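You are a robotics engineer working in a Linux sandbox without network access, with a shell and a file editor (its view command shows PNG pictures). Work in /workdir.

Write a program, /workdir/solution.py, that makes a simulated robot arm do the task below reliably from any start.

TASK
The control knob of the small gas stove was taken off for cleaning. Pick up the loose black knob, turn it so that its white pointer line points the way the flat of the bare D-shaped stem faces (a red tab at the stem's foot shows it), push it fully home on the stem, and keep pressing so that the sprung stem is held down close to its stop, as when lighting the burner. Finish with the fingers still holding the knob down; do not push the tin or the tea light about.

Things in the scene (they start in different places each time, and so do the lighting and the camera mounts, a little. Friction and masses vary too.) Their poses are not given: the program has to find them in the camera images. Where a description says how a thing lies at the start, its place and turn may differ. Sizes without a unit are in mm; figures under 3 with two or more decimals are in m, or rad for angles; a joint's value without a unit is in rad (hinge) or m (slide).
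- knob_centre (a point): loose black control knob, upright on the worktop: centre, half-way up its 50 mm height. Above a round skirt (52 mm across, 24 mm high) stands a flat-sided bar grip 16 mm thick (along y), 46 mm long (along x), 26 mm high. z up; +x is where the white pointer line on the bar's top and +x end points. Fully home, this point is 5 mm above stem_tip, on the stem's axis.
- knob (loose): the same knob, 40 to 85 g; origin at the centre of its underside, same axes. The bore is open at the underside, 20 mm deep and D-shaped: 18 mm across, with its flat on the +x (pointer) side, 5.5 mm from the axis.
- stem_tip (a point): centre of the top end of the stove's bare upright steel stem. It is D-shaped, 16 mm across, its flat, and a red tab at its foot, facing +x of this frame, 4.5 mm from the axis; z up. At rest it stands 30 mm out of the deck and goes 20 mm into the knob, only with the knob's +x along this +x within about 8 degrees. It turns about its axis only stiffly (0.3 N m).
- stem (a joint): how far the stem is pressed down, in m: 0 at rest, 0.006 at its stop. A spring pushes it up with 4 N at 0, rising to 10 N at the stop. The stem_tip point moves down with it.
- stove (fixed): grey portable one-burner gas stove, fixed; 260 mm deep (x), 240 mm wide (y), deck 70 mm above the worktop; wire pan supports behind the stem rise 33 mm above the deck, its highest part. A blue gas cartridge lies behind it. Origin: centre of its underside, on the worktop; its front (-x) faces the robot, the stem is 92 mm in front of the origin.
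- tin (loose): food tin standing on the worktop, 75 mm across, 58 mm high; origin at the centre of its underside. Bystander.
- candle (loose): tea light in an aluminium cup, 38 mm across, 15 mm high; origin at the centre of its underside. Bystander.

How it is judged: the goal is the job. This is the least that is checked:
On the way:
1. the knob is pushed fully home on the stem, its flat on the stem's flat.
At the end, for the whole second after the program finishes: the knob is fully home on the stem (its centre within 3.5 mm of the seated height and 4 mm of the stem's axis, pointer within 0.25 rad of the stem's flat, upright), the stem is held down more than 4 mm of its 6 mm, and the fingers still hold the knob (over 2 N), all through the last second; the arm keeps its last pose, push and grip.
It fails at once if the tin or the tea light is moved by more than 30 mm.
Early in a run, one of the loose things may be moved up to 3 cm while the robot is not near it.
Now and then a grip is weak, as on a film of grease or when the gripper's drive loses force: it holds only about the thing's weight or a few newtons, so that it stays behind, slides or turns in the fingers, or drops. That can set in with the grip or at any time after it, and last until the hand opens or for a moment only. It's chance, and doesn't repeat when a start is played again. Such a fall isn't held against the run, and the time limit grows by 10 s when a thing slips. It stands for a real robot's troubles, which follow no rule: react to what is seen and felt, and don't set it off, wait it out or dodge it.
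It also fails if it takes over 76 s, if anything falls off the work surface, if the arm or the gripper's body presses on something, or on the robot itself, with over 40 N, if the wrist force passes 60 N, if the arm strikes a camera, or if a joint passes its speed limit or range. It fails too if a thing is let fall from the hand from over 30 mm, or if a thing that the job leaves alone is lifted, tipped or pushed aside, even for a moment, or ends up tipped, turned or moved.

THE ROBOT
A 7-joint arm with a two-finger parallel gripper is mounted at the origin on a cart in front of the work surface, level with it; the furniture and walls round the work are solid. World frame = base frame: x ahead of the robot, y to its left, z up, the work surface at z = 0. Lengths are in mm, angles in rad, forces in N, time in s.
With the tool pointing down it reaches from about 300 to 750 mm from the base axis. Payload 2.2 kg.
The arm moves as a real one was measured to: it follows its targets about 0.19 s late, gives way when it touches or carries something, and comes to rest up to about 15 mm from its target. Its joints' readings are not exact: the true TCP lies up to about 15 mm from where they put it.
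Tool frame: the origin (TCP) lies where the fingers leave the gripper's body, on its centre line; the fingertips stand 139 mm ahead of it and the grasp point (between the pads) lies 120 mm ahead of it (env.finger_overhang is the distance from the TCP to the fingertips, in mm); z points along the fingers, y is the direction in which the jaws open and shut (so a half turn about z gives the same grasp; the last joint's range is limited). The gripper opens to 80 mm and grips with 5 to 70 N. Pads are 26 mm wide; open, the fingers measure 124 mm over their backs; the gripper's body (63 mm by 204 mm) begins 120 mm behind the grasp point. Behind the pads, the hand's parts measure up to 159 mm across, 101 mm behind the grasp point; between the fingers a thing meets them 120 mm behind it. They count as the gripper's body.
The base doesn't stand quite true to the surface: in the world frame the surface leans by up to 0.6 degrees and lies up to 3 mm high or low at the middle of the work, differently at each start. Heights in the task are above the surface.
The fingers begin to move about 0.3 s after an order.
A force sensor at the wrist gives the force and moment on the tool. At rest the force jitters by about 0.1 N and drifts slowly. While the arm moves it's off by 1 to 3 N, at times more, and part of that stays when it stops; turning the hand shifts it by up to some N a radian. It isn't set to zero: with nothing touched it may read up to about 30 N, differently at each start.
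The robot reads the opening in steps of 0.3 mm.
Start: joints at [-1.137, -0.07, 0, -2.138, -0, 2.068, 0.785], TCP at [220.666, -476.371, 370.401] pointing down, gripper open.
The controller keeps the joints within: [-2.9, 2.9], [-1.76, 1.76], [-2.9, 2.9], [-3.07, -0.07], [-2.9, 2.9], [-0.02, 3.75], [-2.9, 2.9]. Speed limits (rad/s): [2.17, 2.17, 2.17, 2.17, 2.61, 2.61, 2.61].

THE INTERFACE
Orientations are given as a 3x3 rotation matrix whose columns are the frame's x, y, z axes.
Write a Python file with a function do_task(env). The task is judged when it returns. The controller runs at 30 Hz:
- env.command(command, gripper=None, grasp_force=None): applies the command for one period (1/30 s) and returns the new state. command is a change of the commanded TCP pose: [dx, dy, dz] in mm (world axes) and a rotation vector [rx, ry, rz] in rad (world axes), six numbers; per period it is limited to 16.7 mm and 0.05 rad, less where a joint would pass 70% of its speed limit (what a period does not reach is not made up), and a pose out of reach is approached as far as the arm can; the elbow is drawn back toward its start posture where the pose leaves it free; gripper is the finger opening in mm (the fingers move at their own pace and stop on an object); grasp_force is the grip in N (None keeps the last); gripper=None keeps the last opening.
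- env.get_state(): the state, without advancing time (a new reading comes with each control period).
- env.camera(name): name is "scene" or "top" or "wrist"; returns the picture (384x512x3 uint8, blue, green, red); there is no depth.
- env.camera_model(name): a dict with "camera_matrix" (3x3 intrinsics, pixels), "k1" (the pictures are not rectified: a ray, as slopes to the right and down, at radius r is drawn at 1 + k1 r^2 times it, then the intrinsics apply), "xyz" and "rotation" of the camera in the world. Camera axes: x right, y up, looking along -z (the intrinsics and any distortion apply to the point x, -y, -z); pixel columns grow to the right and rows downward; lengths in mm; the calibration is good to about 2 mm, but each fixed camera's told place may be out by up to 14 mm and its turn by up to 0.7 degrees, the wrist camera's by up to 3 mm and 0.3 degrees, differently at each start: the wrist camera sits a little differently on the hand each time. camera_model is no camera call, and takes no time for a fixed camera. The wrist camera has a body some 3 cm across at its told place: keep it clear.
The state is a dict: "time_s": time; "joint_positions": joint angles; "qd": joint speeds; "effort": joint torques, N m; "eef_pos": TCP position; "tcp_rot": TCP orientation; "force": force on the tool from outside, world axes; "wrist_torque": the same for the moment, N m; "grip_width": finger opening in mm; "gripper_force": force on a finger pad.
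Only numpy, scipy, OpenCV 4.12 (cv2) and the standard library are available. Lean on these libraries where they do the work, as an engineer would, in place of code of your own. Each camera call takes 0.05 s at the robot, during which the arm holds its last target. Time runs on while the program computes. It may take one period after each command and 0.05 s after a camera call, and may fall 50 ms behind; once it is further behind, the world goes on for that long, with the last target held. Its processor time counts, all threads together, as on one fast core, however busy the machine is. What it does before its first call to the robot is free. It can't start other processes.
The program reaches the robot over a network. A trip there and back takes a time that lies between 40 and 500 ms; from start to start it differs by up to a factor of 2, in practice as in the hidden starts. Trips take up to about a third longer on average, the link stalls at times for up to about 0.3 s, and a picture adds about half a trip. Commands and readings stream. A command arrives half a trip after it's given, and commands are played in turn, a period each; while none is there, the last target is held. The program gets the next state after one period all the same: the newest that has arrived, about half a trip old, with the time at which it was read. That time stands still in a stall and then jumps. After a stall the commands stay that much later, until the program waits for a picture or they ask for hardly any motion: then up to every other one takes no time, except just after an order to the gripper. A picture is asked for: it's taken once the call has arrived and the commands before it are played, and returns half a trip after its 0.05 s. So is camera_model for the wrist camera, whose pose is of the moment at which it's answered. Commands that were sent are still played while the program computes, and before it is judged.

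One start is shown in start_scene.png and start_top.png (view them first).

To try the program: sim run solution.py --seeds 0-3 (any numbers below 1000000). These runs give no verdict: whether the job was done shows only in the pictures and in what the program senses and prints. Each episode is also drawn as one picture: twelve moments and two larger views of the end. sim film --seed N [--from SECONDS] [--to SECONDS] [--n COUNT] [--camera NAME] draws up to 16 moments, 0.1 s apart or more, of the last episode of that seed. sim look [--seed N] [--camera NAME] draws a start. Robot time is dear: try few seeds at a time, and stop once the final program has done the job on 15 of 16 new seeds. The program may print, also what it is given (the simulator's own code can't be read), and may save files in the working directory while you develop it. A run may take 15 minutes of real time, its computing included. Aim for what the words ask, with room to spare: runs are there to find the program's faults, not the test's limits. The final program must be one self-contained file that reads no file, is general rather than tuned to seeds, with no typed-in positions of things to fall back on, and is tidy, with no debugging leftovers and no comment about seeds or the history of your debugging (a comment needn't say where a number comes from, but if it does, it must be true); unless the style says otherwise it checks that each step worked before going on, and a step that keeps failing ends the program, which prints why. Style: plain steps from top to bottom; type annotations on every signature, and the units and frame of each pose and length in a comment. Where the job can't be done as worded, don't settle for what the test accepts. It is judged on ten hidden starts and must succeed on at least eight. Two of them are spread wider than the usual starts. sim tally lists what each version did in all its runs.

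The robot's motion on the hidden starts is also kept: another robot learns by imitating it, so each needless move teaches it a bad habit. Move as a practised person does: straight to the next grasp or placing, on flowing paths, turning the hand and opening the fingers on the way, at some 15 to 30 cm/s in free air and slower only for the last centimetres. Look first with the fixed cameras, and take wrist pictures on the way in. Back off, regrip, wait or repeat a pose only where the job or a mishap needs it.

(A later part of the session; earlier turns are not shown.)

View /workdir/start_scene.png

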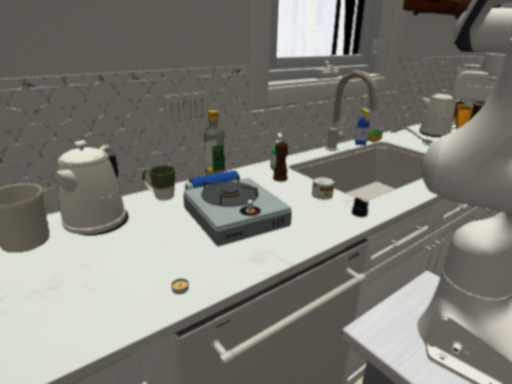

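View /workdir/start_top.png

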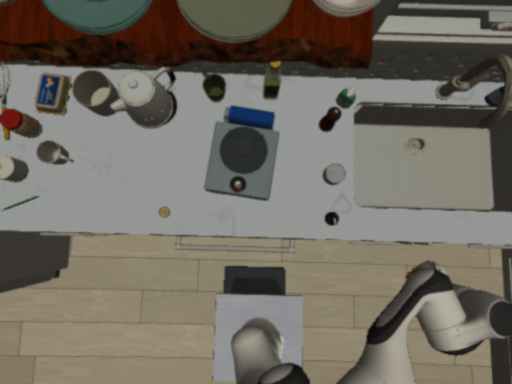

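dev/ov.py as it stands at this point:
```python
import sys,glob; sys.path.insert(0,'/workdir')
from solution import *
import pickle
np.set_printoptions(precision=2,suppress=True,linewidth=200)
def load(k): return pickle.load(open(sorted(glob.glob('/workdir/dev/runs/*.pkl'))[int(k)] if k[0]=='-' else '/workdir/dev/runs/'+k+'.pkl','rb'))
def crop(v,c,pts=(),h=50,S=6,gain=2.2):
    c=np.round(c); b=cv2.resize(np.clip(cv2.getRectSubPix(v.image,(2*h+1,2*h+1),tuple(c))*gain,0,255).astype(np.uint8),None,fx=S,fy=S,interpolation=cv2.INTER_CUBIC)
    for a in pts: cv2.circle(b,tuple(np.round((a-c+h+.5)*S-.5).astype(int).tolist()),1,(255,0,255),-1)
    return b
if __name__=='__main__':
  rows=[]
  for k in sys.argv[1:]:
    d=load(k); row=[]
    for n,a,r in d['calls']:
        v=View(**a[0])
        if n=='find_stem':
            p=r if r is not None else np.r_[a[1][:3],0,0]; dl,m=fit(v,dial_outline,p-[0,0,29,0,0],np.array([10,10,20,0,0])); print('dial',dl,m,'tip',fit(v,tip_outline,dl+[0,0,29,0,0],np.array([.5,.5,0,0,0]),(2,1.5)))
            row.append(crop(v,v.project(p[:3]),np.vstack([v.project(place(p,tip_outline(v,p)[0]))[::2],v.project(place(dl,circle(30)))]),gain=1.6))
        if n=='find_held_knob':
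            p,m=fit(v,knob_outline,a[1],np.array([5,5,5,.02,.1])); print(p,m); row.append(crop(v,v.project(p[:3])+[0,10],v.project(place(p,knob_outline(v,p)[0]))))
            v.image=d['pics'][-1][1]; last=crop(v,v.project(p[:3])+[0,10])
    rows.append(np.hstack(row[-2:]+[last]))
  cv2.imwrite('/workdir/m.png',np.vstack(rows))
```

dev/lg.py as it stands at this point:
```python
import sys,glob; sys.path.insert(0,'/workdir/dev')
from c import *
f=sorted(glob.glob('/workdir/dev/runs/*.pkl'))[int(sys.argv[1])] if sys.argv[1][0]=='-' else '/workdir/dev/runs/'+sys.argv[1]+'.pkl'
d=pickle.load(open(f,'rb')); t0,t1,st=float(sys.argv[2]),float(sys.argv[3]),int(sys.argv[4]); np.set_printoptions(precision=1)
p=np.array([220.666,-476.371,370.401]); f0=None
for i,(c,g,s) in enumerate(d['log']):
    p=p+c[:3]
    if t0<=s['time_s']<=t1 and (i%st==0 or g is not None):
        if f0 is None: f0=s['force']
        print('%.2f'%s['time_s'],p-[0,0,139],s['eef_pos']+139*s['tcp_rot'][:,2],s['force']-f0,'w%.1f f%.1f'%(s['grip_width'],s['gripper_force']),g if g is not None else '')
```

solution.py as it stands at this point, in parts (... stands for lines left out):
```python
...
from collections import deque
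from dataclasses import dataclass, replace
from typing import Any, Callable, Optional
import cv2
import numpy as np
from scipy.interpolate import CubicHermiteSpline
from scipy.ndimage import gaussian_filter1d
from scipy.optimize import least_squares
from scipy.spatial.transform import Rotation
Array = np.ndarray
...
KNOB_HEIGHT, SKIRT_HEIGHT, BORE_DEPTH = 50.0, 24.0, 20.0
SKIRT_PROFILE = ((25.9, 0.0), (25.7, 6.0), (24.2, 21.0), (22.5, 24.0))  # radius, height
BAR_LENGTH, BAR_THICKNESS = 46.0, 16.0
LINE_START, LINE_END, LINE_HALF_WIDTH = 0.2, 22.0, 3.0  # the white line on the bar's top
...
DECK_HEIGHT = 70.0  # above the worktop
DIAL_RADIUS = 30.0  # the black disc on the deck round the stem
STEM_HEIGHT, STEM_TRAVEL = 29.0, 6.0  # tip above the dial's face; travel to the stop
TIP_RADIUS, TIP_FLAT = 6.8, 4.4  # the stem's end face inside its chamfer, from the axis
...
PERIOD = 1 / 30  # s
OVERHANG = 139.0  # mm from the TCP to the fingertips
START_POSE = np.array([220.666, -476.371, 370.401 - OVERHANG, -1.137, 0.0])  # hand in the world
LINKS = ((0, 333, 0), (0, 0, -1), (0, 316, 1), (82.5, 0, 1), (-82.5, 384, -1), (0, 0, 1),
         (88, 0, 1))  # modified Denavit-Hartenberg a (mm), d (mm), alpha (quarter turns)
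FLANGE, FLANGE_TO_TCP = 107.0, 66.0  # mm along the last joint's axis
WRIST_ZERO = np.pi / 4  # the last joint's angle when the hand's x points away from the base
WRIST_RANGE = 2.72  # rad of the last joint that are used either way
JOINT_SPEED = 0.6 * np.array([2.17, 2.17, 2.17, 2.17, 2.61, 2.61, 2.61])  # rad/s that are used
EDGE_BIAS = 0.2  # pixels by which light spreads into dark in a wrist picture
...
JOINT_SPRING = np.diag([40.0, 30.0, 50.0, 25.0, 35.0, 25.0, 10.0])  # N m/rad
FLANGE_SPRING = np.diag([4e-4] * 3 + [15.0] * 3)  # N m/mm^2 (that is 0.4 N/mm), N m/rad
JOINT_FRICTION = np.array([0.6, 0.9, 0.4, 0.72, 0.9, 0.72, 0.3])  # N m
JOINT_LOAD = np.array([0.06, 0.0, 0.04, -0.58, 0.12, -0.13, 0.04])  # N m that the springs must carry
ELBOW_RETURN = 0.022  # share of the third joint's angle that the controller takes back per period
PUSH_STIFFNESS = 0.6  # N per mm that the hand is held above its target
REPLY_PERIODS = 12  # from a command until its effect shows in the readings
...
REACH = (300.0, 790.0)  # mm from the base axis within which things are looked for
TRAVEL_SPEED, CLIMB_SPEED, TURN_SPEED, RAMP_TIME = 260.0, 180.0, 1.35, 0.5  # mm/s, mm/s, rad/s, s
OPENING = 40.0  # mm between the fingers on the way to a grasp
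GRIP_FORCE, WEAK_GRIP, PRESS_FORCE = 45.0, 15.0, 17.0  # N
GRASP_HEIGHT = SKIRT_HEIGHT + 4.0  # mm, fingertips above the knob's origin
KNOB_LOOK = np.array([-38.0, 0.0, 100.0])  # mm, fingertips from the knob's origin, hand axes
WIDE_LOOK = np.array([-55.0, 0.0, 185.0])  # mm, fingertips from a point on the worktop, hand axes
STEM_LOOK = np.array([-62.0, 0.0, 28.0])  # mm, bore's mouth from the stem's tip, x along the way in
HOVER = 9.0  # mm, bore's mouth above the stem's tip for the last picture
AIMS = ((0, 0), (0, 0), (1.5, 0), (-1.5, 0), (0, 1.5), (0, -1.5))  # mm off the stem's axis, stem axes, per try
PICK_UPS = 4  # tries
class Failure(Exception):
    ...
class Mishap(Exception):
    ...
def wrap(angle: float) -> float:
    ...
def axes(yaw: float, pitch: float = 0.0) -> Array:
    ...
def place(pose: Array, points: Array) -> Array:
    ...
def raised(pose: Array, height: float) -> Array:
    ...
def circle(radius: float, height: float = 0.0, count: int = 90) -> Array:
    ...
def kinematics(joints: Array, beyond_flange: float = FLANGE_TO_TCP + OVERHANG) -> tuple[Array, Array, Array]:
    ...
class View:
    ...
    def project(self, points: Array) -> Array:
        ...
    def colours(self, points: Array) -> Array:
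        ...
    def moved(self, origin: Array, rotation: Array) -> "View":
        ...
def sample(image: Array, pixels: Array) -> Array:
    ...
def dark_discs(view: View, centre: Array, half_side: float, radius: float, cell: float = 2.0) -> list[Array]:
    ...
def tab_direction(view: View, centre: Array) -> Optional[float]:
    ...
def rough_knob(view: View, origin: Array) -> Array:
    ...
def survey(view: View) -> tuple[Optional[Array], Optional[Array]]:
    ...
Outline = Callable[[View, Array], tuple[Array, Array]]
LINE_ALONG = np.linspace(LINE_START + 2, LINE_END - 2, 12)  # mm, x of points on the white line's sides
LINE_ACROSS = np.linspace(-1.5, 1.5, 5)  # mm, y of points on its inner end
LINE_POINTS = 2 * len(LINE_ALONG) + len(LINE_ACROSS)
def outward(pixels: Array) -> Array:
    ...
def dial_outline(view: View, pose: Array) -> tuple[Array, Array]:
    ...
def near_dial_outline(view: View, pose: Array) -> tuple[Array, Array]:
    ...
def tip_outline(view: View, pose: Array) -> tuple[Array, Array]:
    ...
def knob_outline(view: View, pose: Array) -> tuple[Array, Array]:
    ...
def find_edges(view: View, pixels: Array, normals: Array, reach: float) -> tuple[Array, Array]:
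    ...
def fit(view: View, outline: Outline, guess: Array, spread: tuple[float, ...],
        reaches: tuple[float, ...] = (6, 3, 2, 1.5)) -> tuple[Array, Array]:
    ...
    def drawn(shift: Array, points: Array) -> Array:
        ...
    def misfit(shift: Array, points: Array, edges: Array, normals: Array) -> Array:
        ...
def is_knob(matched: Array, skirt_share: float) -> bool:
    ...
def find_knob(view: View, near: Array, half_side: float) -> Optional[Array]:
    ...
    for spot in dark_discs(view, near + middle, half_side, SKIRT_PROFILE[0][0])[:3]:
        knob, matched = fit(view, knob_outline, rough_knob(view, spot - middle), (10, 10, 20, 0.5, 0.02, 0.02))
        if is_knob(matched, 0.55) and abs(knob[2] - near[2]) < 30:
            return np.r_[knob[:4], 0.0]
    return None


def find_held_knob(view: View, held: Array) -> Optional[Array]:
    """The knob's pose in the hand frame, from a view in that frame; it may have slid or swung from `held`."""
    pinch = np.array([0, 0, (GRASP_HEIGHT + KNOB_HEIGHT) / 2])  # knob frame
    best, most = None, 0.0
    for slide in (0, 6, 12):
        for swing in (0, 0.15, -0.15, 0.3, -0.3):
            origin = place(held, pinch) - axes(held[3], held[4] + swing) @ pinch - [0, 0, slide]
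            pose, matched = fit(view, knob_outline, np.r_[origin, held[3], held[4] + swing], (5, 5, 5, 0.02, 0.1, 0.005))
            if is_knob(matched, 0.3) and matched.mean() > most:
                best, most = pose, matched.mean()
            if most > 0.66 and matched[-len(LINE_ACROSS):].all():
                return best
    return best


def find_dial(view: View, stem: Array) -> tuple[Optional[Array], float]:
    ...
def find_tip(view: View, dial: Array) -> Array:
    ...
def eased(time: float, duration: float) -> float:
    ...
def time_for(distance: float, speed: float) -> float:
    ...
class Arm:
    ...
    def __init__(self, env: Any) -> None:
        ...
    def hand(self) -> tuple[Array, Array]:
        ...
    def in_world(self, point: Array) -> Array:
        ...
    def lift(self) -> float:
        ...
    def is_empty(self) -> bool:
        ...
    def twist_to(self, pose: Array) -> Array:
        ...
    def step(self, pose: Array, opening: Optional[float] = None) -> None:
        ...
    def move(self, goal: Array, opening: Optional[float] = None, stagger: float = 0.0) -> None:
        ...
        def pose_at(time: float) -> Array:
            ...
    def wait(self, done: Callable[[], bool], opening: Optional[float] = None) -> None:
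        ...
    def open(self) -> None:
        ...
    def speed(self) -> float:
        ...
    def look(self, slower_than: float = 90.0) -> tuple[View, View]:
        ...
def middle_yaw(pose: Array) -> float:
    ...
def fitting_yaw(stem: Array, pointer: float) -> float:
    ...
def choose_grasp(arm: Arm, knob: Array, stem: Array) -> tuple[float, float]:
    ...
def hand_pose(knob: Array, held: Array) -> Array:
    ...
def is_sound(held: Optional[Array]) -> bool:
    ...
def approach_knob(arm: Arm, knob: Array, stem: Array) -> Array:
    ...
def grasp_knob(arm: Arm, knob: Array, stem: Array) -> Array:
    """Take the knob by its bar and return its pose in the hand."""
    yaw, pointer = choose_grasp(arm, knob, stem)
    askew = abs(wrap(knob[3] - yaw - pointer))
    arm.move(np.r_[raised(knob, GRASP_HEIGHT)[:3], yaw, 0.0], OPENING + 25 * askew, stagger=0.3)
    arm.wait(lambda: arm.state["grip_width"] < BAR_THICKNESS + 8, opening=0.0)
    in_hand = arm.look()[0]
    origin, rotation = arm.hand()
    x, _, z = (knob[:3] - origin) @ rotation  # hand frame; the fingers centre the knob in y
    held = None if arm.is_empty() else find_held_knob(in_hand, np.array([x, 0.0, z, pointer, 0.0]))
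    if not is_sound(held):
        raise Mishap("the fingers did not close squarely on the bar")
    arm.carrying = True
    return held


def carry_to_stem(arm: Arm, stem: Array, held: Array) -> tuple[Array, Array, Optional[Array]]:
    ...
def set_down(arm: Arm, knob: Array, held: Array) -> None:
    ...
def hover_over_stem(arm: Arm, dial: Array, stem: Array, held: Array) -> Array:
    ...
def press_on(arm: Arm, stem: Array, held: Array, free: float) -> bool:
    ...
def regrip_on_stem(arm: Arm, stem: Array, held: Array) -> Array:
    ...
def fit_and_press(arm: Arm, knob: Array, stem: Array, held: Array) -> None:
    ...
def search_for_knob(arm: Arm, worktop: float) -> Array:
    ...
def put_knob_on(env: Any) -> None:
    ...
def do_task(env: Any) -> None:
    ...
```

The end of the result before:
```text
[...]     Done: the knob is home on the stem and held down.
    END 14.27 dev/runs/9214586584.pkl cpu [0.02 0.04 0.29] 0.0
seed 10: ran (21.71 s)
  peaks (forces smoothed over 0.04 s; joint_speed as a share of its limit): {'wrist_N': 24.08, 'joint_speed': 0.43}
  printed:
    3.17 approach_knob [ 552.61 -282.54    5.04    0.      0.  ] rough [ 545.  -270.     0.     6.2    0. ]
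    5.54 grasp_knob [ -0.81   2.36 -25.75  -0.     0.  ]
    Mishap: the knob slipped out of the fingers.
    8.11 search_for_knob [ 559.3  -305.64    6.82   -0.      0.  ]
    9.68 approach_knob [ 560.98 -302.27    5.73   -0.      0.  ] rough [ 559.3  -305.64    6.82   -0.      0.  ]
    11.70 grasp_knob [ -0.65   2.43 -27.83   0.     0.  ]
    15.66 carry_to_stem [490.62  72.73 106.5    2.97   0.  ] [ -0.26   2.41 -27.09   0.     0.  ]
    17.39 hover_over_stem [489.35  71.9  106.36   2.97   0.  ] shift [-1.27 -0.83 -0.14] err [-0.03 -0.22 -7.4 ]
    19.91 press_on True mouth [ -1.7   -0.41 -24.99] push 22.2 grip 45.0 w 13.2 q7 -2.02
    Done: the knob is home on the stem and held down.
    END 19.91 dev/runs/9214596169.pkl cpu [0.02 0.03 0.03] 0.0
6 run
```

```bash
cd /workdir/dev; cat > t_ins.py <<'E'
from ov import *
d=load(sys.argv[1]); t0,t1=float(sys.argv[2]),float(sys.argv[3]); stem=np.array(eval(sys.argv[4])); held=np.array(eval(sys.argv[5])); R=axes(stem[3]); f0=None
for c,g,s in d['log'][::3]:
    if t0<=s['time_s']<=t1:
        o,T,_=kinematics(s['joint_positions']); f0=s if f0 is None else f0
        print('%.2f'%s['time_s'],(o+T@held-stem[:3])@R,np.degrees(Rotation.from_matrix(R.T@T@axes(np.pi)).as_euler('ZYX')),(s['force']-f0['force'])@R,(s['wrist_torque']-f0['wrist_torque'])@R)
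for p in d['pics']: print(p[0],p[2]['time_s'],p[3]['time_s'],kinematics(p[2]['joint_positions'])[0],kinematics(p[3]['joint_positions'])[0],[np.linalg.norm(kinematics(s['joint_positions'])[2][:3]@s['qd']).round() for s in p[2:4]])
E
python3 t_ins.py 9214580863 12.2 14.8 "[496.12,25.19,105.01,2.66]" "[-.34,.19,-24.91]"; python3 t_ins.py 9214580863 20 21.9 "[496.43,24.36,106.57,2.66]" "[-.37,.31,-24.62]" | grep -v wrist;  python3 t_ins.py 9214580863 27 29.9 "[496.23,24.96,104.61,2.65]" "[-.42,.33,-24.52]" | grep -v wrist; python3 lg.py 9214572903 4.3 7 2
cat > t_hov.py <<'E'
from ov import *
out=[]
for k in sys.argv[1:]:
  d=load(k); W=[p for p in d['pics'] if p[0]=='wrist']
  for j,(n,a,r) in enumerate(d['calls']):
    if n!='find_tip': continue
    v=View(**a[0]); dial=a[1]; hc=d['calls'][j+1]; vh=View(**hc[1][0]); held=hc[2]
    i=[np.array_equal(p[1],v.image) for p in W].index(True); p=W[i+1]; vv=replace(vh,image=p[1]); w=vv.moved(*kinematics(p[3]['joint_positions'])[:2])
    s,m=fit(w,near_dial_outline,dial,(5,5,.5,0,0,0),(8,4,2,1.5)); print(k,'dial',dial,'tip-dial',(r-dial)[:2],'hover',s,m.mean(),fit(w,near_dial_outline,s,(5,5,5,0,0,0))[0])
    out.append(np.hstack([crop(v,v.project(r[:3]),np.vstack([v.project(place(r,tip_outline(v,r)[0]))[::2],v.project(place(dial,circle(30))),v.project(place(dial,np.c_[np.arange(10,30),np.zeros(20),np.ones(20)]))]),gain=1.6,S=5),crop(vh,vh.project(held[:3])+[0,10],vh.project(place(held,knob_outline(vh,held)[0])),S=5),crop(w,w.project(s[:3])+[0,10],w.project(place(s,near_dial_outline(w,s)[0])),S=5)]))
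cv2.imwrite('../m.png',np.vstack(out))
E
python3 t_hov.py 9214580863
```

View /workdir/m.png

```text
12.36 [2.08 1.72 6.13] [-0.07  0.87  0.22] [0. 0. 0.] [0. 0. 0.]
12.47 [2.05 1.76 6.12] [-0.08  0.87  0.23] [ 0.1   0.25 -0.01] [ 0.01 -0.01 -0.01]
12.56 [2.09 1.75 6.13] [-0.08  0.87  0.23] [0.08 0.1  0.05] [-0.   -0.01  0.  ]
12.66 [2.06 1.62 6.14] [-0.07  0.87  0.21] [ 0.17  0.12 -0.03] [ 0. -0. -0.]
12.76 [1.9  1.28 6.18] [-0.08  0.91  0.18] [ 0.29  0.28 -0.11] [ 0.01 -0.02 -0.01]
12.87 [1.29 0.68 6.11] [-0.08  0.95  0.15] [0.36 0.18 0.11] [-0.   -0.01 -0.  ]
12.96 [0.74 0.29 5.62] [-0.09  0.97  0.15] [-0.07 -0.13  0.1 ] [-0.    0.   -0.01]
13.07 [0.47 0.16 4.46] [-0.09  0.97  0.16] [ 0.33  0.06 -0.05] [ 0.01 -0.01 -0.  ]
13.14 [0.34 0.08 3.64] [-0.09  0.95  0.17] [ 0.27  0.06 -0.09] [ 0.02 -0.01 -0.01]
13.27 [ 0.08 -0.01  2.37] [-0.09  0.95  0.18] [ 0.4   0.51 -0.32] [ 0.   -0.01 -0.  ]
13.38 [-0.15 -0.11  1.57] [-0.09  0.94  0.18] [-0.13  0.14  0.41] [ 0.01 -0.    0.  ]
13.44 [-0.27 -0.16  1.07] [-0.09  0.94  0.18] [ 0.14  0.01 -0.01] [ 0.   -0.01 -0.  ]
13.57 [-0.67 -0.42 -0.17] [-0.09  0.95  0.16] [ 0.64  0.3  -0.45] [ 0.01 -0.01  0.  ]
13.68 [-0.95 -0.64 -1.7 ] [-0.08  0.95  0.15] [0.87 0.68 3.47] [ 0.22 -0.31  0.01]
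13.78 [-0.94 -0.6  -1.86] [-0.08  0.94  0.14] [1.1  0.82 4.04] [ 0.23 -0.36  0.01]
13.84 [-0.95 -0.62 -2.02] [-0.08  0.95  0.11] [1.18 0.87 4.09] [ 0.25 -0.38 -0.01]
13.97 [-0.95 -0.62 -2.87] [-0.07  1.02  0.04] [1.46 0.88 4.88] [ 0.29 -0.4   0.  ]
14.07 [-0.97 -0.61 -3.79] [-0.07  1.08 -0.01] [2.23 1.21 6.01] [ 0.33 -0.47  0.  ]
14.17 [-1.01 -0.64 -4.74] [-0.07  1.13 -0.04] [1.96 1.09 6.75] [ 0.38 -0.54  0.  ]
14.26 [-1.03 -0.67 -5.57] [-0.06  1.16 -0.07] [2.09 1.24 7.35] [ 0.43 -0.62 -0.  ]
14.36 [-1.07 -0.71 -6.47] [-0.06  1.19 -0.09] [2.07 1.42 8.32] [ 0.48 -0.68  0.  ]
14.45 [-1.11 -0.7  -7.31] [-0.06  1.21 -0.12] [2.36 1.49 8.91] [ 0.53 -0.75 -0.  ]
14.54 [-1.2  -0.76 -8.03] [-0.05  1.25 -0.14] [ 2.97  2.24 12.16] [ 0.77 -0.97  0.01]
14.66 [-1.24 -0.73 -8.02] [-0.06  1.25 -0.15] [ 3.38  2.15 11.17] [ 0.7  -1.06 -0.01]
14.75 [-1.22 -0.73 -7.68] [-0.06  1.26 -0.15] [2.99 1.34 8.8 ] [ 0.56 -0.85  0.  ]
top 0.0917 0.4083 [ 220.95 -476.8   232.32] [ 220.95 -476.83  232.35] [np.float64(1.0), np.float64(0.0)]
wrist 4.9333 5.3167 [553.58 390.15  98.08] [558.29 392.9   97.84] [np.float64(60.0), np.float64(5.0)]
wrist 7.0667 7.4833 [599.98 433.95  36.39] [600.7  434.17  36.82] [np.float64(6.0), np.float64(0.0)]
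wrist 10.1667 10.5333 [500.82  74.76 159.46] [497.27  78.39 159.57] [np.float64(44.0), np.float64(5.0)]
wrist 11.8667 12.2667 [493.19  24.64 135.92] [493.41  24.62 136.05] [np.float64(11.0), np.float64(2.0)]
wrist 16.0 16.55 [497.57  29.92 158.  ] [483.52  88.93 156.17] [np.float64(68.0), np.float64(6.0)]
wrist 17.8667 18.2667 [496.21  11.87 136.31] [496.17  13.93 136.18] [np.float64(8.0), np.float64(1.0)]
wrist 23.5083 23.875 [445.92  -2.29 156.02] [438.31  -3.16 158.7 ] [np.float64(81.0), np.float64(2.0)]
wrist 25.1333 25.4833 [495.93  21.72 135.52] [497.49  21.81 136.69] [np.float64(6.0), np.float64(1.0)]
end 29.6583 29.6583 [496.99  25.6  104.73] [496.99  25.6  104.73] [np.float64(1.0), np.float64(1.0)]
20.02 [ 0.57 -1.03  0.5 ] [0.24 1.1  0.18] [0. 0. 0.] [0. 0. 0.]
20.09 [ 0.4  -0.67  0.46] [0.23 1.1  0.18] [ 0.02  0.1  -0.12] [ 0.   -0.01  0.01]
20.19 [ 0.16 -0.31  0.47] [0.22 1.1  0.18] [-0.08  0.26 -0.14] [ 0.   -0.02  0.  ]
20.31 [-0.02  0.03  0.46] [0.22 1.1  0.18] [ 0.28  0.32 -0.15] [ 0.   -0.01 -0.01]
20.42 [-0.11  0.24  0.43] [0.21 1.09 0.18] [ 0.05  0.34 -0.31] [ 0.01 -0.01  0.  ]
20.51 [-0.19  0.35  0.42] [0.21 1.1  0.18] [0.22 0.28 0.13] [-0. -0.  0.]
20.60 [-0.23  0.4   0.27] [0.21 1.11 0.16] [ 0.01  0.18 -0.04] [-0.01 -0.01  0.01]
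20.71 [-0.21  0.42 -0.44] [0.21 1.16 0.13] [ 0.09  0.75 -0.15] [-0.   -0.02 -0.  ]
20.77 [-0.18  0.44 -1.38] [0.21 1.18 0.11] [ 0.22  0.7  -0.25] [ 0.   -0.01 -0.  ]
20.91 [-0.38  0.27 -3.21] [0.2  1.22 0.09] [0.78 0.63 3.46] [ 0.15 -0.37  0.  ]
21.00 [-0.37  0.24 -3.25] [0.2  1.22 0.08] [0.91 0.62 3.85] [ 0.21 -0.38 -0.01]
21.11 [-0.38  0.24 -3.69] [0.19 1.25 0.05] [1.17 0.81 4.29] [ 0.22 -0.41 -0.  ]
21.20 [-0.43  0.22 -4.49] [0.19 1.3  0.01] [0.88 0.52 5.11] [ 0.24 -0.48 -0.01]
21.30 [-0.43  0.19 -5.54] [ 0.19  1.34 -0.02] [1.45 1.12 6.03] [ 0.27 -0.55  0.01]
21.41 [-0.47  0.15 -6.56] [ 0.2   1.37 -0.05] [1.66 1.03 7.2 ] [ 0.33 -0.66 -0.  ]
21.49 [-0.48  0.15 -7.28] [ 0.19  1.39 -0.07] [1.76 0.88 7.95] [ 0.36 -0.72  0.  ]
21.60 [-0.54  0.14 -8.25] [ 0.19  1.43 -0.1 ] [2.36 1.45 8.89] [ 0.39 -0.8   0.  ]
21.71 [-0.58  0.07 -9.22] [ 0.2   1.47 -0.13] [ 2.57  1.57 12.15] [ 0.51 -0.98 -0.  ]
21.81 [-0.65  0.05 -9.26] [ 0.2   1.48 -0.14] [ 2.85  1.71 11.54] [ 0.54 -1.1   0.01]
21.90 [-0.65  0.05 -9.26] [ 0.19  1.48 -0.15] [ 2.75  1.62 11.12] [ 0.54 -1.08  0.01]
top 0.0917 0.4083 [ 220.95 -476.8   232.32] [ 220.95 -476.83  232.35] [np.float64(1.0), np.float64(0.0)]
end 29.6583 29.6583 [496.99  25.6  104.73] [496.99  25.6  104.73] [np.float64(1.0), np.float64(1.0)]
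27.02 [2.63 0.76 0.88] [0.15 1.19 0.12] [0. 0. 0.] [0. 0. 0.]
27.12 [2.6  0.74 0.51] [0.15 1.18 0.12] [ 0.05 -0.06  0.02] [-0.01  0.01 -0.  ]
27.23 [2.52 0.71 0.34] [0.14 1.19 0.12] [-0.11 -0.14  0.03] [-0.01 -0.01  0.  ]
27.32 [2.48 0.69 0.25] [0.14 1.19 0.12] [ 0.08  0.02 -0.2 ] [-0.01 -0.02  0.  ]
27.43 [2.15 0.46 0.4 ] [0.14 1.21 0.11] [ 0.12  0.1  -0.35] [-0.01 -0.   -0.  ]
27.52 [1.72 0.21 0.53] [0.14 1.23 0.09] [ 0.11  0.09 -0.57] [-0. -0.  0.]
27.61 [ 1.37 -0.    0.61] [0.13 1.25 0.08] [-0.37 -0.21 -0.26] [-0.01  0.    0.  ]
27.73 [ 1.06 -0.21  0.58] [0.14 1.25 0.08] [-0.09  0.15 -0.1 ] [-0.01 -0.01  0.01]
27.82 [ 0.98 -0.26  0.47] [0.14 1.24 0.08] [-0.1   0.1  -0.22] [-0.01  0.01  0.01]
27.90 [ 1.08 -0.24  0.17] [0.14 1.22 0.1 ] [ 0.01 -0.12 -0.44] [-0.01 -0.01 -0.01]
28.02 [ 0.89 -0.35 -0.72] [0.13 1.21 0.1 ] [-0.03  0.13 -0.3 ] [-0.   -0.01  0.  ]
28.12 [ 0.63 -0.55 -2.37] [0.13 1.22 0.08] [-0.31  0.2  -0.19] [-0.01 -0.01 -0.01]
28.23 [ 0.73 -0.52 -4.65] [0.13 1.23 0.08] [-0.27  0.33 -0.66] [-0.  0. -0.]
28.32 [ 1.   -0.4  -6.99] [0.12 1.21 0.08] [-0.03 -0.21 -0.18] [ 0.   -0.01  0.  ]
28.43 [ 1.25 -0.31 -9.58] [0.12 1.19 0.08] [-0.39 -0.5   0.48] [-0.01 -0.01  0.  ]
28.51 [  1.33  -0.29 -11.35] [0.11 1.18 0.08] [ 0.19 -0.95  0.  ] [-0.01 -0.01  0.01]
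28.62 [  1.29  -0.33 -13.49] [0.1  1.19 0.07] [-0.02 -0.21 -0.43] [-0.01 -0.01 -0.01]
28.72 [  1.3   -0.42 -15.57] [0.1  1.19 0.06] [ 0.22 -0.37 -0.23] [ 0.   -0.01  0.  ]
28.80 [  1.26  -0.49 -17.66] [0.08 1.21 0.04] [0.83 0.14 3.14] [ 0.03 -0.14  0.  ]
28.91 [  0.55  -0.86 -18.9 ] [ 0.07  1.34 -0.02] [ 0.98 -0.02  4.31] [ 0.09 -0.28  0.01]
29.02 [ -0.25  -1.09 -19.85] [ 0.08  1.53 -0.06] [ 1.41 -0.24  5.78] [ 0.01 -0.52 -0.  ]
29.11 [ -0.27  -1.14 -21.43] [ 0.09  1.62 -0.08] [1.56 0.19 7.33] [ 0.09 -0.62  0.01]
29.23 [ -0.36  -1.22 -24.05] [ 0.1   1.73 -0.11] [ 3.93  1.33 15.66] [ 0.36 -1.14 -0.01]
29.31 [ -0.48  -1.26 -24.1 ] [ 0.09  1.76 -0.12] [ 5.1   2.09 16.06] [ 0.68 -1.6   0.  ]
29.42 [ -0.48  -1.27 -24.16] [ 0.09  1.78 -0.11] [ 5.49  2.3  19.  ] [ 0.76 -1.76  0.  ]
29.52 [ -0.66  -1.28 -24.31] [ 0.08  1.84 -0.12] [ 6.51  2.89 21.65] [ 0.97 -2.05 -0.  ]
29.62 [ -0.73  -1.31 -24.35] [ 0.07  1.87 -0.13] [ 7.1   3.06 23.39] [ 1.08 -2.2  -0.01]
top 0.0917 0.4083 [ 220.95 -476.8   232.32] [ 220.95 -476.83  232.35] [np.float64(1.0), np.float64(0.0)]
end 29.6583 29.6583 [496.99  25.6  104.73] [496.99  25.6  104.73] [np.float64(1.0), np.float64(1.0)]
4.39 [ 534.9 -309.1   97. ] [ 532.7 -308.   100.6] [0. 0. 0.] w40.0 f0.0 40.00000000000002
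4.40 [ 534.4 -308.3   97. ] [ 532.7 -308.   100.7] [0.2 0.  0.1] w40.0 f0.0 
4.48 [ 530.6 -303.2   96.5] [ 532.8 -307.7  100.5] [ 0.  -0.5 -0.1] w40.0 f0.0 
4.56 [ 527.4 -296.2   94.7] [ 532.7 -307.7  100.4] [-0.  -0.5  0. ] w40.0 f0.0 
4.60 [ 525.4 -288.    89.4] [ 532.7 -307.6  100.3] [-0.  -0.7  0.1] w40.0 f0.0 
4.69 [ 524.  -280.    81.5] [ 532.7 -307.6  100.3] [-0.1 -0.5  0.3] w40.0 f0.0 
4.77 [ 524.7 -275.    69.5] [ 532.8 -307.3  100.2] [ 0.1 -1.   0.3] w40.0 f0.0 
4.83 [ 525.3 -273.3   57.8] [ 532.8 -306.4   99.7] [ 0.4 -0.6  0.4] w40.0 f0.0 
4.90 [ 525.2 -273.8   47.9] [ 532.5 -303.5   97.8] [ 0.2 -0.3  0.1] w40.0 f0.0 
4.96 [ 525.2 -274.3   40.2] [ 532.4 -299.6   94.6] [ 0.3 -0.8  1.1] w40.0 f0.0 
5.03 [ 525.1 -274.5   35.1] [ 532.3 -292.2   88.1] [ 0.5 -0.5  1.3] w40.0 f0.0 
5.11 [ 525.1 -274.5   32.5] [ 531.5 -283.7   79.4] [ 2.  -0.8 -0.9] w40.0 f0.0 
5.16 [ 525.  -274.4   31.7] [ 530.7 -278.6   73. ] [0.5 0.8 0.1] w40.0 f0.0 
5.23 [ 525.1 -274.1   31.8] [ 529.3 -273.1   62.9] [-0.8  0.7 -1. ] w40.0 f0.0 
5.27 [ 525.1 -273.9   31.8] [ 528.7 -271.8   58.5] [-0.6  0.6 -1.4] w40.0 f0.0 0.0
5.29 [ 525.1 -273.7   31.9] [ 528.3 -271.1   55.2] [-0.2  0.9 -0.3] w40.0 f0.0 
5.37 [ 525.2 -273.3   32. ] [ 527.  -270.7   46.3] [ 0.6  0.  -1.4] w40.0 f0.0 
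5.42 [ 525.4 -273.    32.1] [ 526.2 -271.3   40.9] [-0.2 -0.3 -0.5] w40.0 f0.0 
5.51 [ 525.5 -273.    32.2] [ 525.3 -272.6   35.7] [ 0.1 -0.3  0.7] w40.0 f0.0 
5.57 [ 525.7 -273.2   32.2] [ 524.8 -273.3   33.9] [-0.1 -0.3  1.3] w40.0 f0.9 
5.61 [ 525.7 -273.4   32.4] [ 524.8 -273.5   33.7] [-1.2  0.6  3. ] w40.0 f1.3 
5.70 [ 525.8 -273.6   32.6] [ 525.  -273.4   33.9] [-0.9  0.1  1.6] w40.0 f0.7 
5.77 [ 525.9 -273.7   32.9] [ 525.1 -273.4   33.9] [-0.6  0.1  1.7] w39.7 f0.7 
5.83 [ 525.9 -273.8   33.1] [ 525.5 -273.5   34. ] [-0.3 -0.2  0.7] w35.9 f0.3 
5.91 [ 526.  -273.8   33.4] [ 525.7 -273.3   34.1] [-0.2 -0.1  0.6] w28.5 f0.2 
5.97 [ 526.  -273.9   33.7] [ 525.8 -273.3   34.1] [-0.2 -0.   0.5] w22.7 f0.2 
6.38 [ 525.9 -273.8   34.4] [ 526.  -273.1   34.1] [-0.8  0.2  1.4] w13.9 f45.1 
6.45 [ 524.2 -273.1   38.1] [ 526.  -273.1   34.1] [-0.8  0.1  1.3] w13.9 f45.1 
6.52 [ 523.2 -272.7   43.1] [ 526.  -273.2   34.1] [-0.8  0.2  1.4] w13.9 f45.1 
6.59 [ 523.4 -272.8   49.3] [ 526.  -273.2   34.1] [-0.9  0.3  1.6] w13.9 f45.1 
6.66 [ 524.  -273.1   57.5] [ 526.  -273.2   34.1] [-0.7  0.2  0.9] w13.9 f45.1 
6.72 [ 524.2 -273.2   67.6] [ 526.  -273.2   34.1] [-0.3  0.1 -0.5] w13.9 f45.1 
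6.77 [ 524.3 -273.1   79.1] [ 526.1 -273.3   34.3] [-0.3  0.2 -1. ] w13.9 f45.1 
6.87 [ 524.5 -272.6   91. ] [ 526.1 -273.5   36.2] [-0.1 -0.3 -1.2] w13.9 f45.1 
6.92 [ 524.8 -270.6  103. ] [ 526.1 -273.6   39.4] [-0.2 -0.2 -0.5] w13.9 f45.1 
6.99 [ 524.1 -266.4  114.8] [ 526.4 -274.    45. ] [-0.7 -0.3  0. ] w13.9 f45.1 
9214580863 dial [495.38  25.51  76.12   2.66   0.  ] tip-dial [-0.74 -0.19] hover [496.89  24.89  76.02   2.66   0.  ] 1.0 [496.84  24.92  75.54   2.66   0.  ]
9214580863 dial [498.22  16.55  77.44   2.67   0.  ] tip-dial [-0.85 -0.19] hover [497.29  25.15  77.58   2.67   0.  ] 0.7560975609756098 [497.61  24.62  80.51   2.67   0.  ]
9214580863 dial [497.49  21.79  77.56   2.65   0.  ] tip-dial [-0.55  0.04] hover [497.35  24.82  77.05   2.65   0.  ] 1.0 [497.2   24.97  75.68   2.65   0.  ]
```

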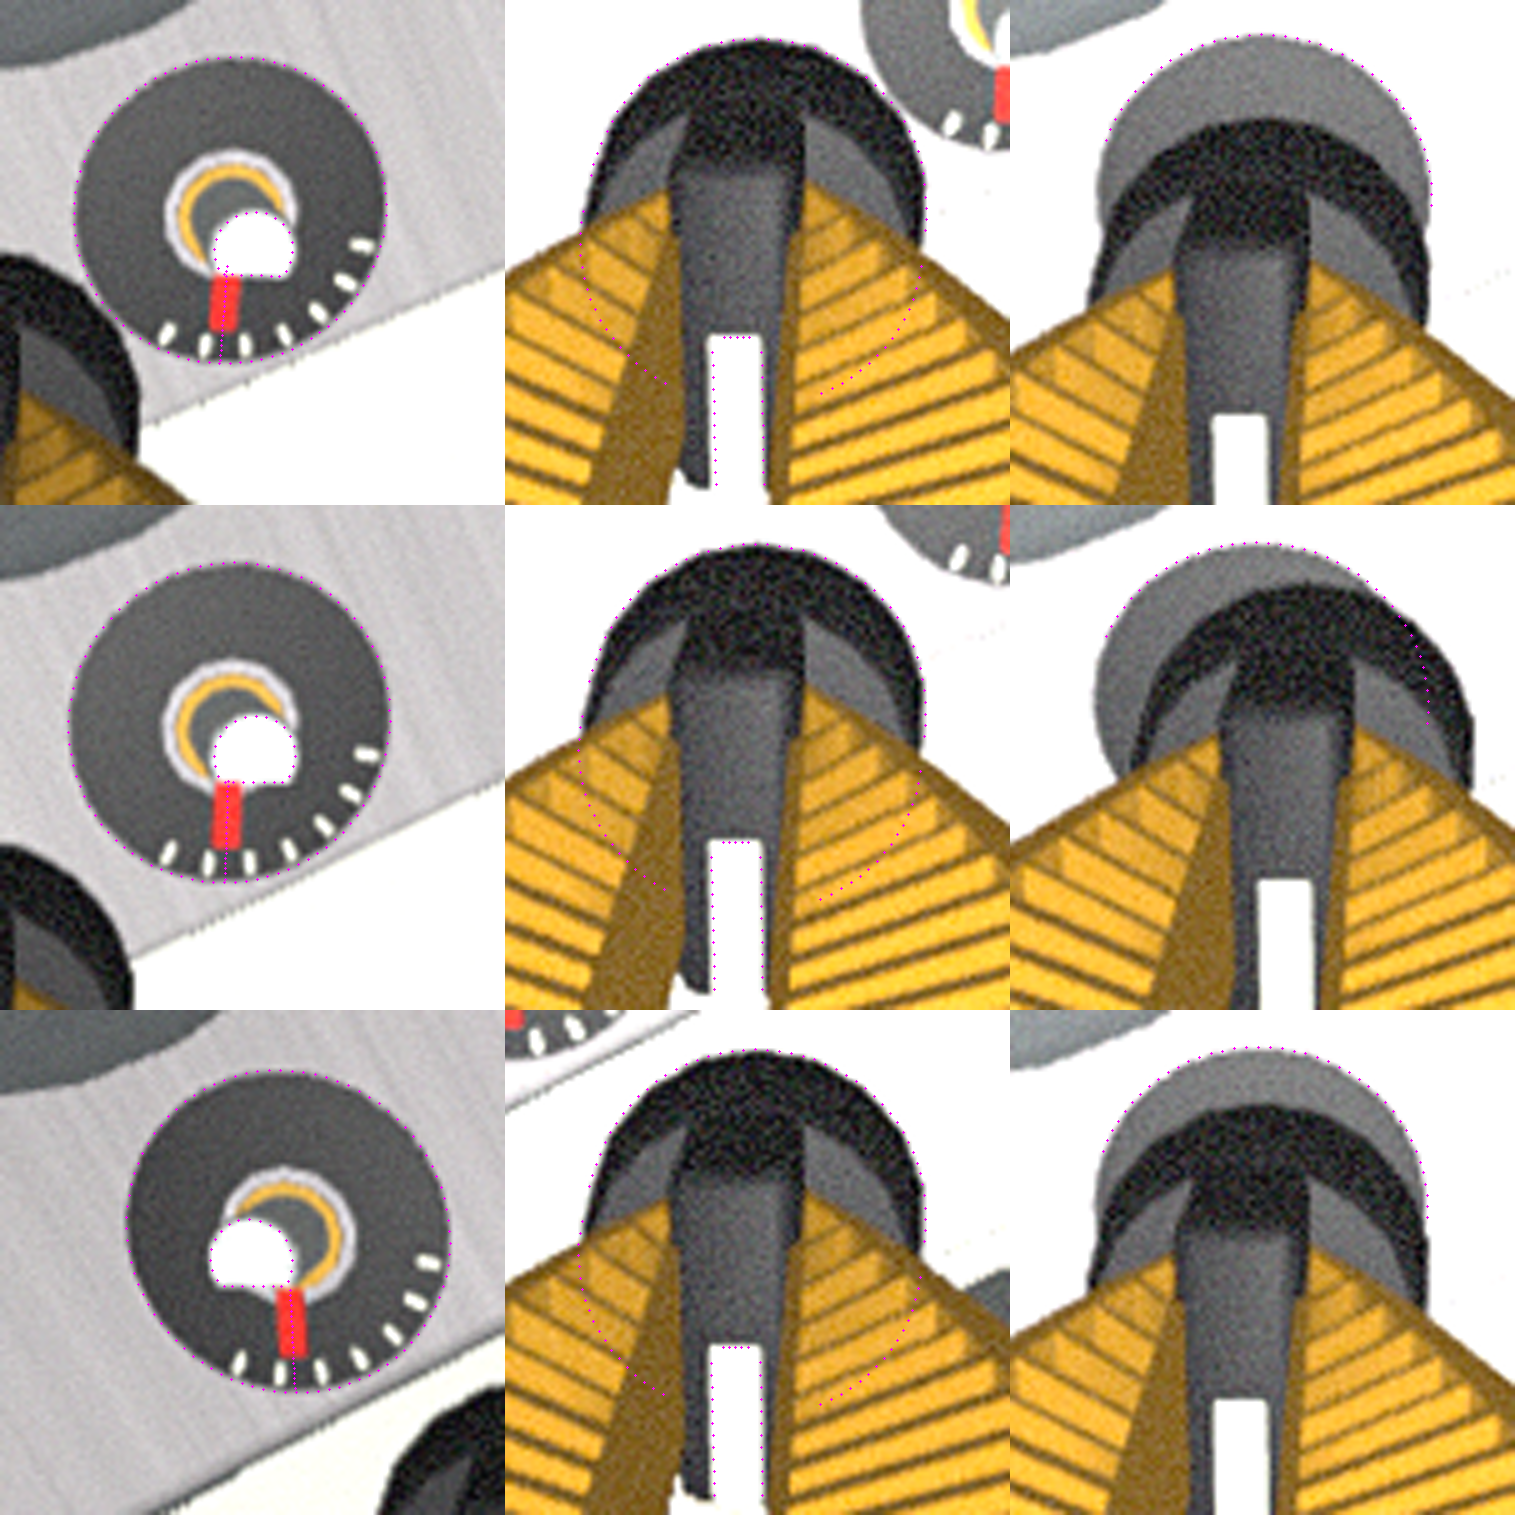

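```bash
cd /workdir/dev; cat > t_sys.py <<'E'
from ov import *
out=[]
for f in sorted(glob.glob('runs/*.pkl')):
  k=f[5:-4]; d=load(k); W=[p for p in d['pics'] if p[0]=='wrist']; C=d['calls']
  def idx(v): return [np.array_equal(p[1],v.image) for p in W].index(True)
  def info(p): 
      a,b=[kinematics(s['joint_positions']) for s in p[2:4]]; return 'moved %s dt %.2f'%(b[0]-a[0],p[3]['time_s']-p[2]['time_s'])
  for j,(n,a,r) in enumerate(C):
    if n=='find_tip':
        v=View(**a[0]); dial=a[1]; vh=View(**C[j+1][1][0]); i=idx(v); p=W[i+1]; w=replace(vh,image=p[1]).moved(*kinematics(p[3]['joint_positions'])[:2])
        s,m=fit(w,near_dial_outline,dial,(5,5,.5,0,0,0),(8,4,2,1.5)); ap=(w.xyz-v.xyz)[:2]; sh=(s-dial)[:2]
        print(k,'STEM yawerr %.3f along %.2f'%((ap[0]*sh[1]-ap[1]*sh[0])/(ap@ap),ap@sh/np.linalg.norm(ap)),'lean',(r-dial)[:2],'dz',(fit(w,near_dial_outline,s,(5,5,5,0,0,0))[0]-dial)[2].round(1),info(W[i]))
    if n=='find_held_knob' and C[j-1][0]=='find_knob' and r is not None:
        vh=View(**a[0]); h=find_held_knob(vh,a[1]); kn=find_knob(View(**C[j-1][1][0]),*C[j-1][1][1:]); o,R,_=kinematics(W[idx(vh)][3]['joint_positions'])
        print(k,'   KNOB held',h,'held-pred',h[:3]-(kn[:3]-o)@R,info(W[idx(vh)-1]))
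        if k in('9214572903','9214586584','9214203948'):
            v=View(**C[j-1][1][0]); out.append(np.vstack([crop(v,v.project(kn[:3]),v.project(place(kn,knob_outline(v,kn)[0])),gain=1.6),crop(vh,vh.project(h[:3])+[0,10],vh.project(place(h,knob_outline(vh,h)[0])),gain=1.6)]))
cv2.imwrite('../m.png',np.hstack(out))
E
python3 t_sys.py
```

View /workdir/m.png

```text
9214203948    KNOB held [ -2.43   2.53 -27.01   0.     0.  ] held-pred [-0.43  1.35 -0.31] moved [-2.22 -3.48 -4.72] dt 0.36
9214446674    KNOB held [ -1.79  -0.11 -29.02   3.14   0.  ] held-pred [-0.66  0.64 -1.16] moved [ 2.44 -5.33 -2.39] dt 0.33
9214446674 STEM yawerr 0.051 along -0.22 lean [-0.35 -0.15] dz -1.8 moved [-3.12  1.02 -0.05] dt 0.32
9214447863    KNOB held [ -0.87  -0.08 -25.81   3.14  -0.01] held-pred [0.22 0.22 3.11] moved [ 2.8  -4.74  0.6 ] dt 0.42
9214447863 STEM yawerr 0.028 along -0.20 lean [-0.5   0.23] dz 0.5 moved [-2.69 -2.38 -0.16] dt 0.46
9214448905    KNOB held [  1.08   0.47 -25.64   3.15  -0.03] held-pred [2.3  0.09 3.48] moved [ 2.43 -4.75 -2.08] dt 0.43
9214448905 STEM yawerr 0.017 along 0.11 lean [-0.01  0.4 ] dz -0.5 moved [-2.88 -2.84 -0.03] dt 0.47
9214571317    KNOB held [ -2.14   1.1  -25.46   3.14  -0.03] held-pred [0.41 0.99 2.26] moved [ 3.8  -3.92 -6.93] dt 0.48
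9214571317 STEM yawerr 0.049 along 2.61 lean [-0.4   0.58] dz -0.1 moved [-0.83 -1.76 -0.27] dt 0.28
9214572903    KNOB held [ -4.61  -0.19 -21.26   3.14  -0.04] held-pred [-2.1  -0.41  4.6 ] moved [ 6.36 -6.09  2.88] dt 0.56
9214572903 STEM yawerr 0.031 along 0.53 lean [0.02 0.55] dz 0.0 moved [-1.7  -1.33  0.42] dt 0.38
9214573212    KNOB held [ -0.7    1.48 -22.94   3.14  -0.01] held-pred [-0.67  0.63  3.13] moved [ 4.28  2.37 -2.56] dt 0.42
9214573212 STEM yawerr 0.025 along -0.30 lean [-0.27 -0.1 ] dz -1.0 moved [-3.98 -1.36  0.83] dt 0.32
9214580863    KNOB held [ -0.3    0.25 -24.6    3.14  -0.02] held-pred [ 0.49 -1.71  2.95] moved [ 4.71  2.76 -0.24] dt 0.38
9214580863 STEM yawerr 0.029 along 0.47 lean [-0.74 -0.19] dz -0.6 moved [-3.55  3.63  0.11] dt 0.37
9214580863 STEM yawerr 0.002 along -8.64 lean [-0.85 -0.19] dz 3.1 moved [-14.04  59.02  -1.83] dt 0.55
9214580863 STEM yawerr 0.045 along 1.05 lean [-0.55  0.04] dz -1.9 moved [-7.62 -0.87  2.68] dt 0.37
9214586584    KNOB held [ -2.32  -0.64 -23.14   3.14  -0.04] held-pred [ 0.24 -0.4   1.7 ] moved [ 3.79 -3.52 -2.57] dt 0.41
9214586584 STEM yawerr 0.037 along 0.75 lean [-0.1   0.61] dz -0.1 moved [-3.17 -0.52  0.48] dt 0.42
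9214596169    KNOB held [ -0.81   2.36 -25.75  -0.     0.  ] held-pred [1.4  2.76 2.86] moved [ 5.16 -9.33  1.73] dt 0.43
9214596169    KNOB held [ -0.65   2.43 -27.83   0.     0.  ] held-pred [1.53 3.34 1.4 ] moved [ 1.5  -0.67 -3.79] dt 0.38
9214596169 STEM yawerr 0.024 along 0.13 lean [0.02 0.31] dz -1.0 moved [-1.08 -2.2  -0.07] dt 0.45
```

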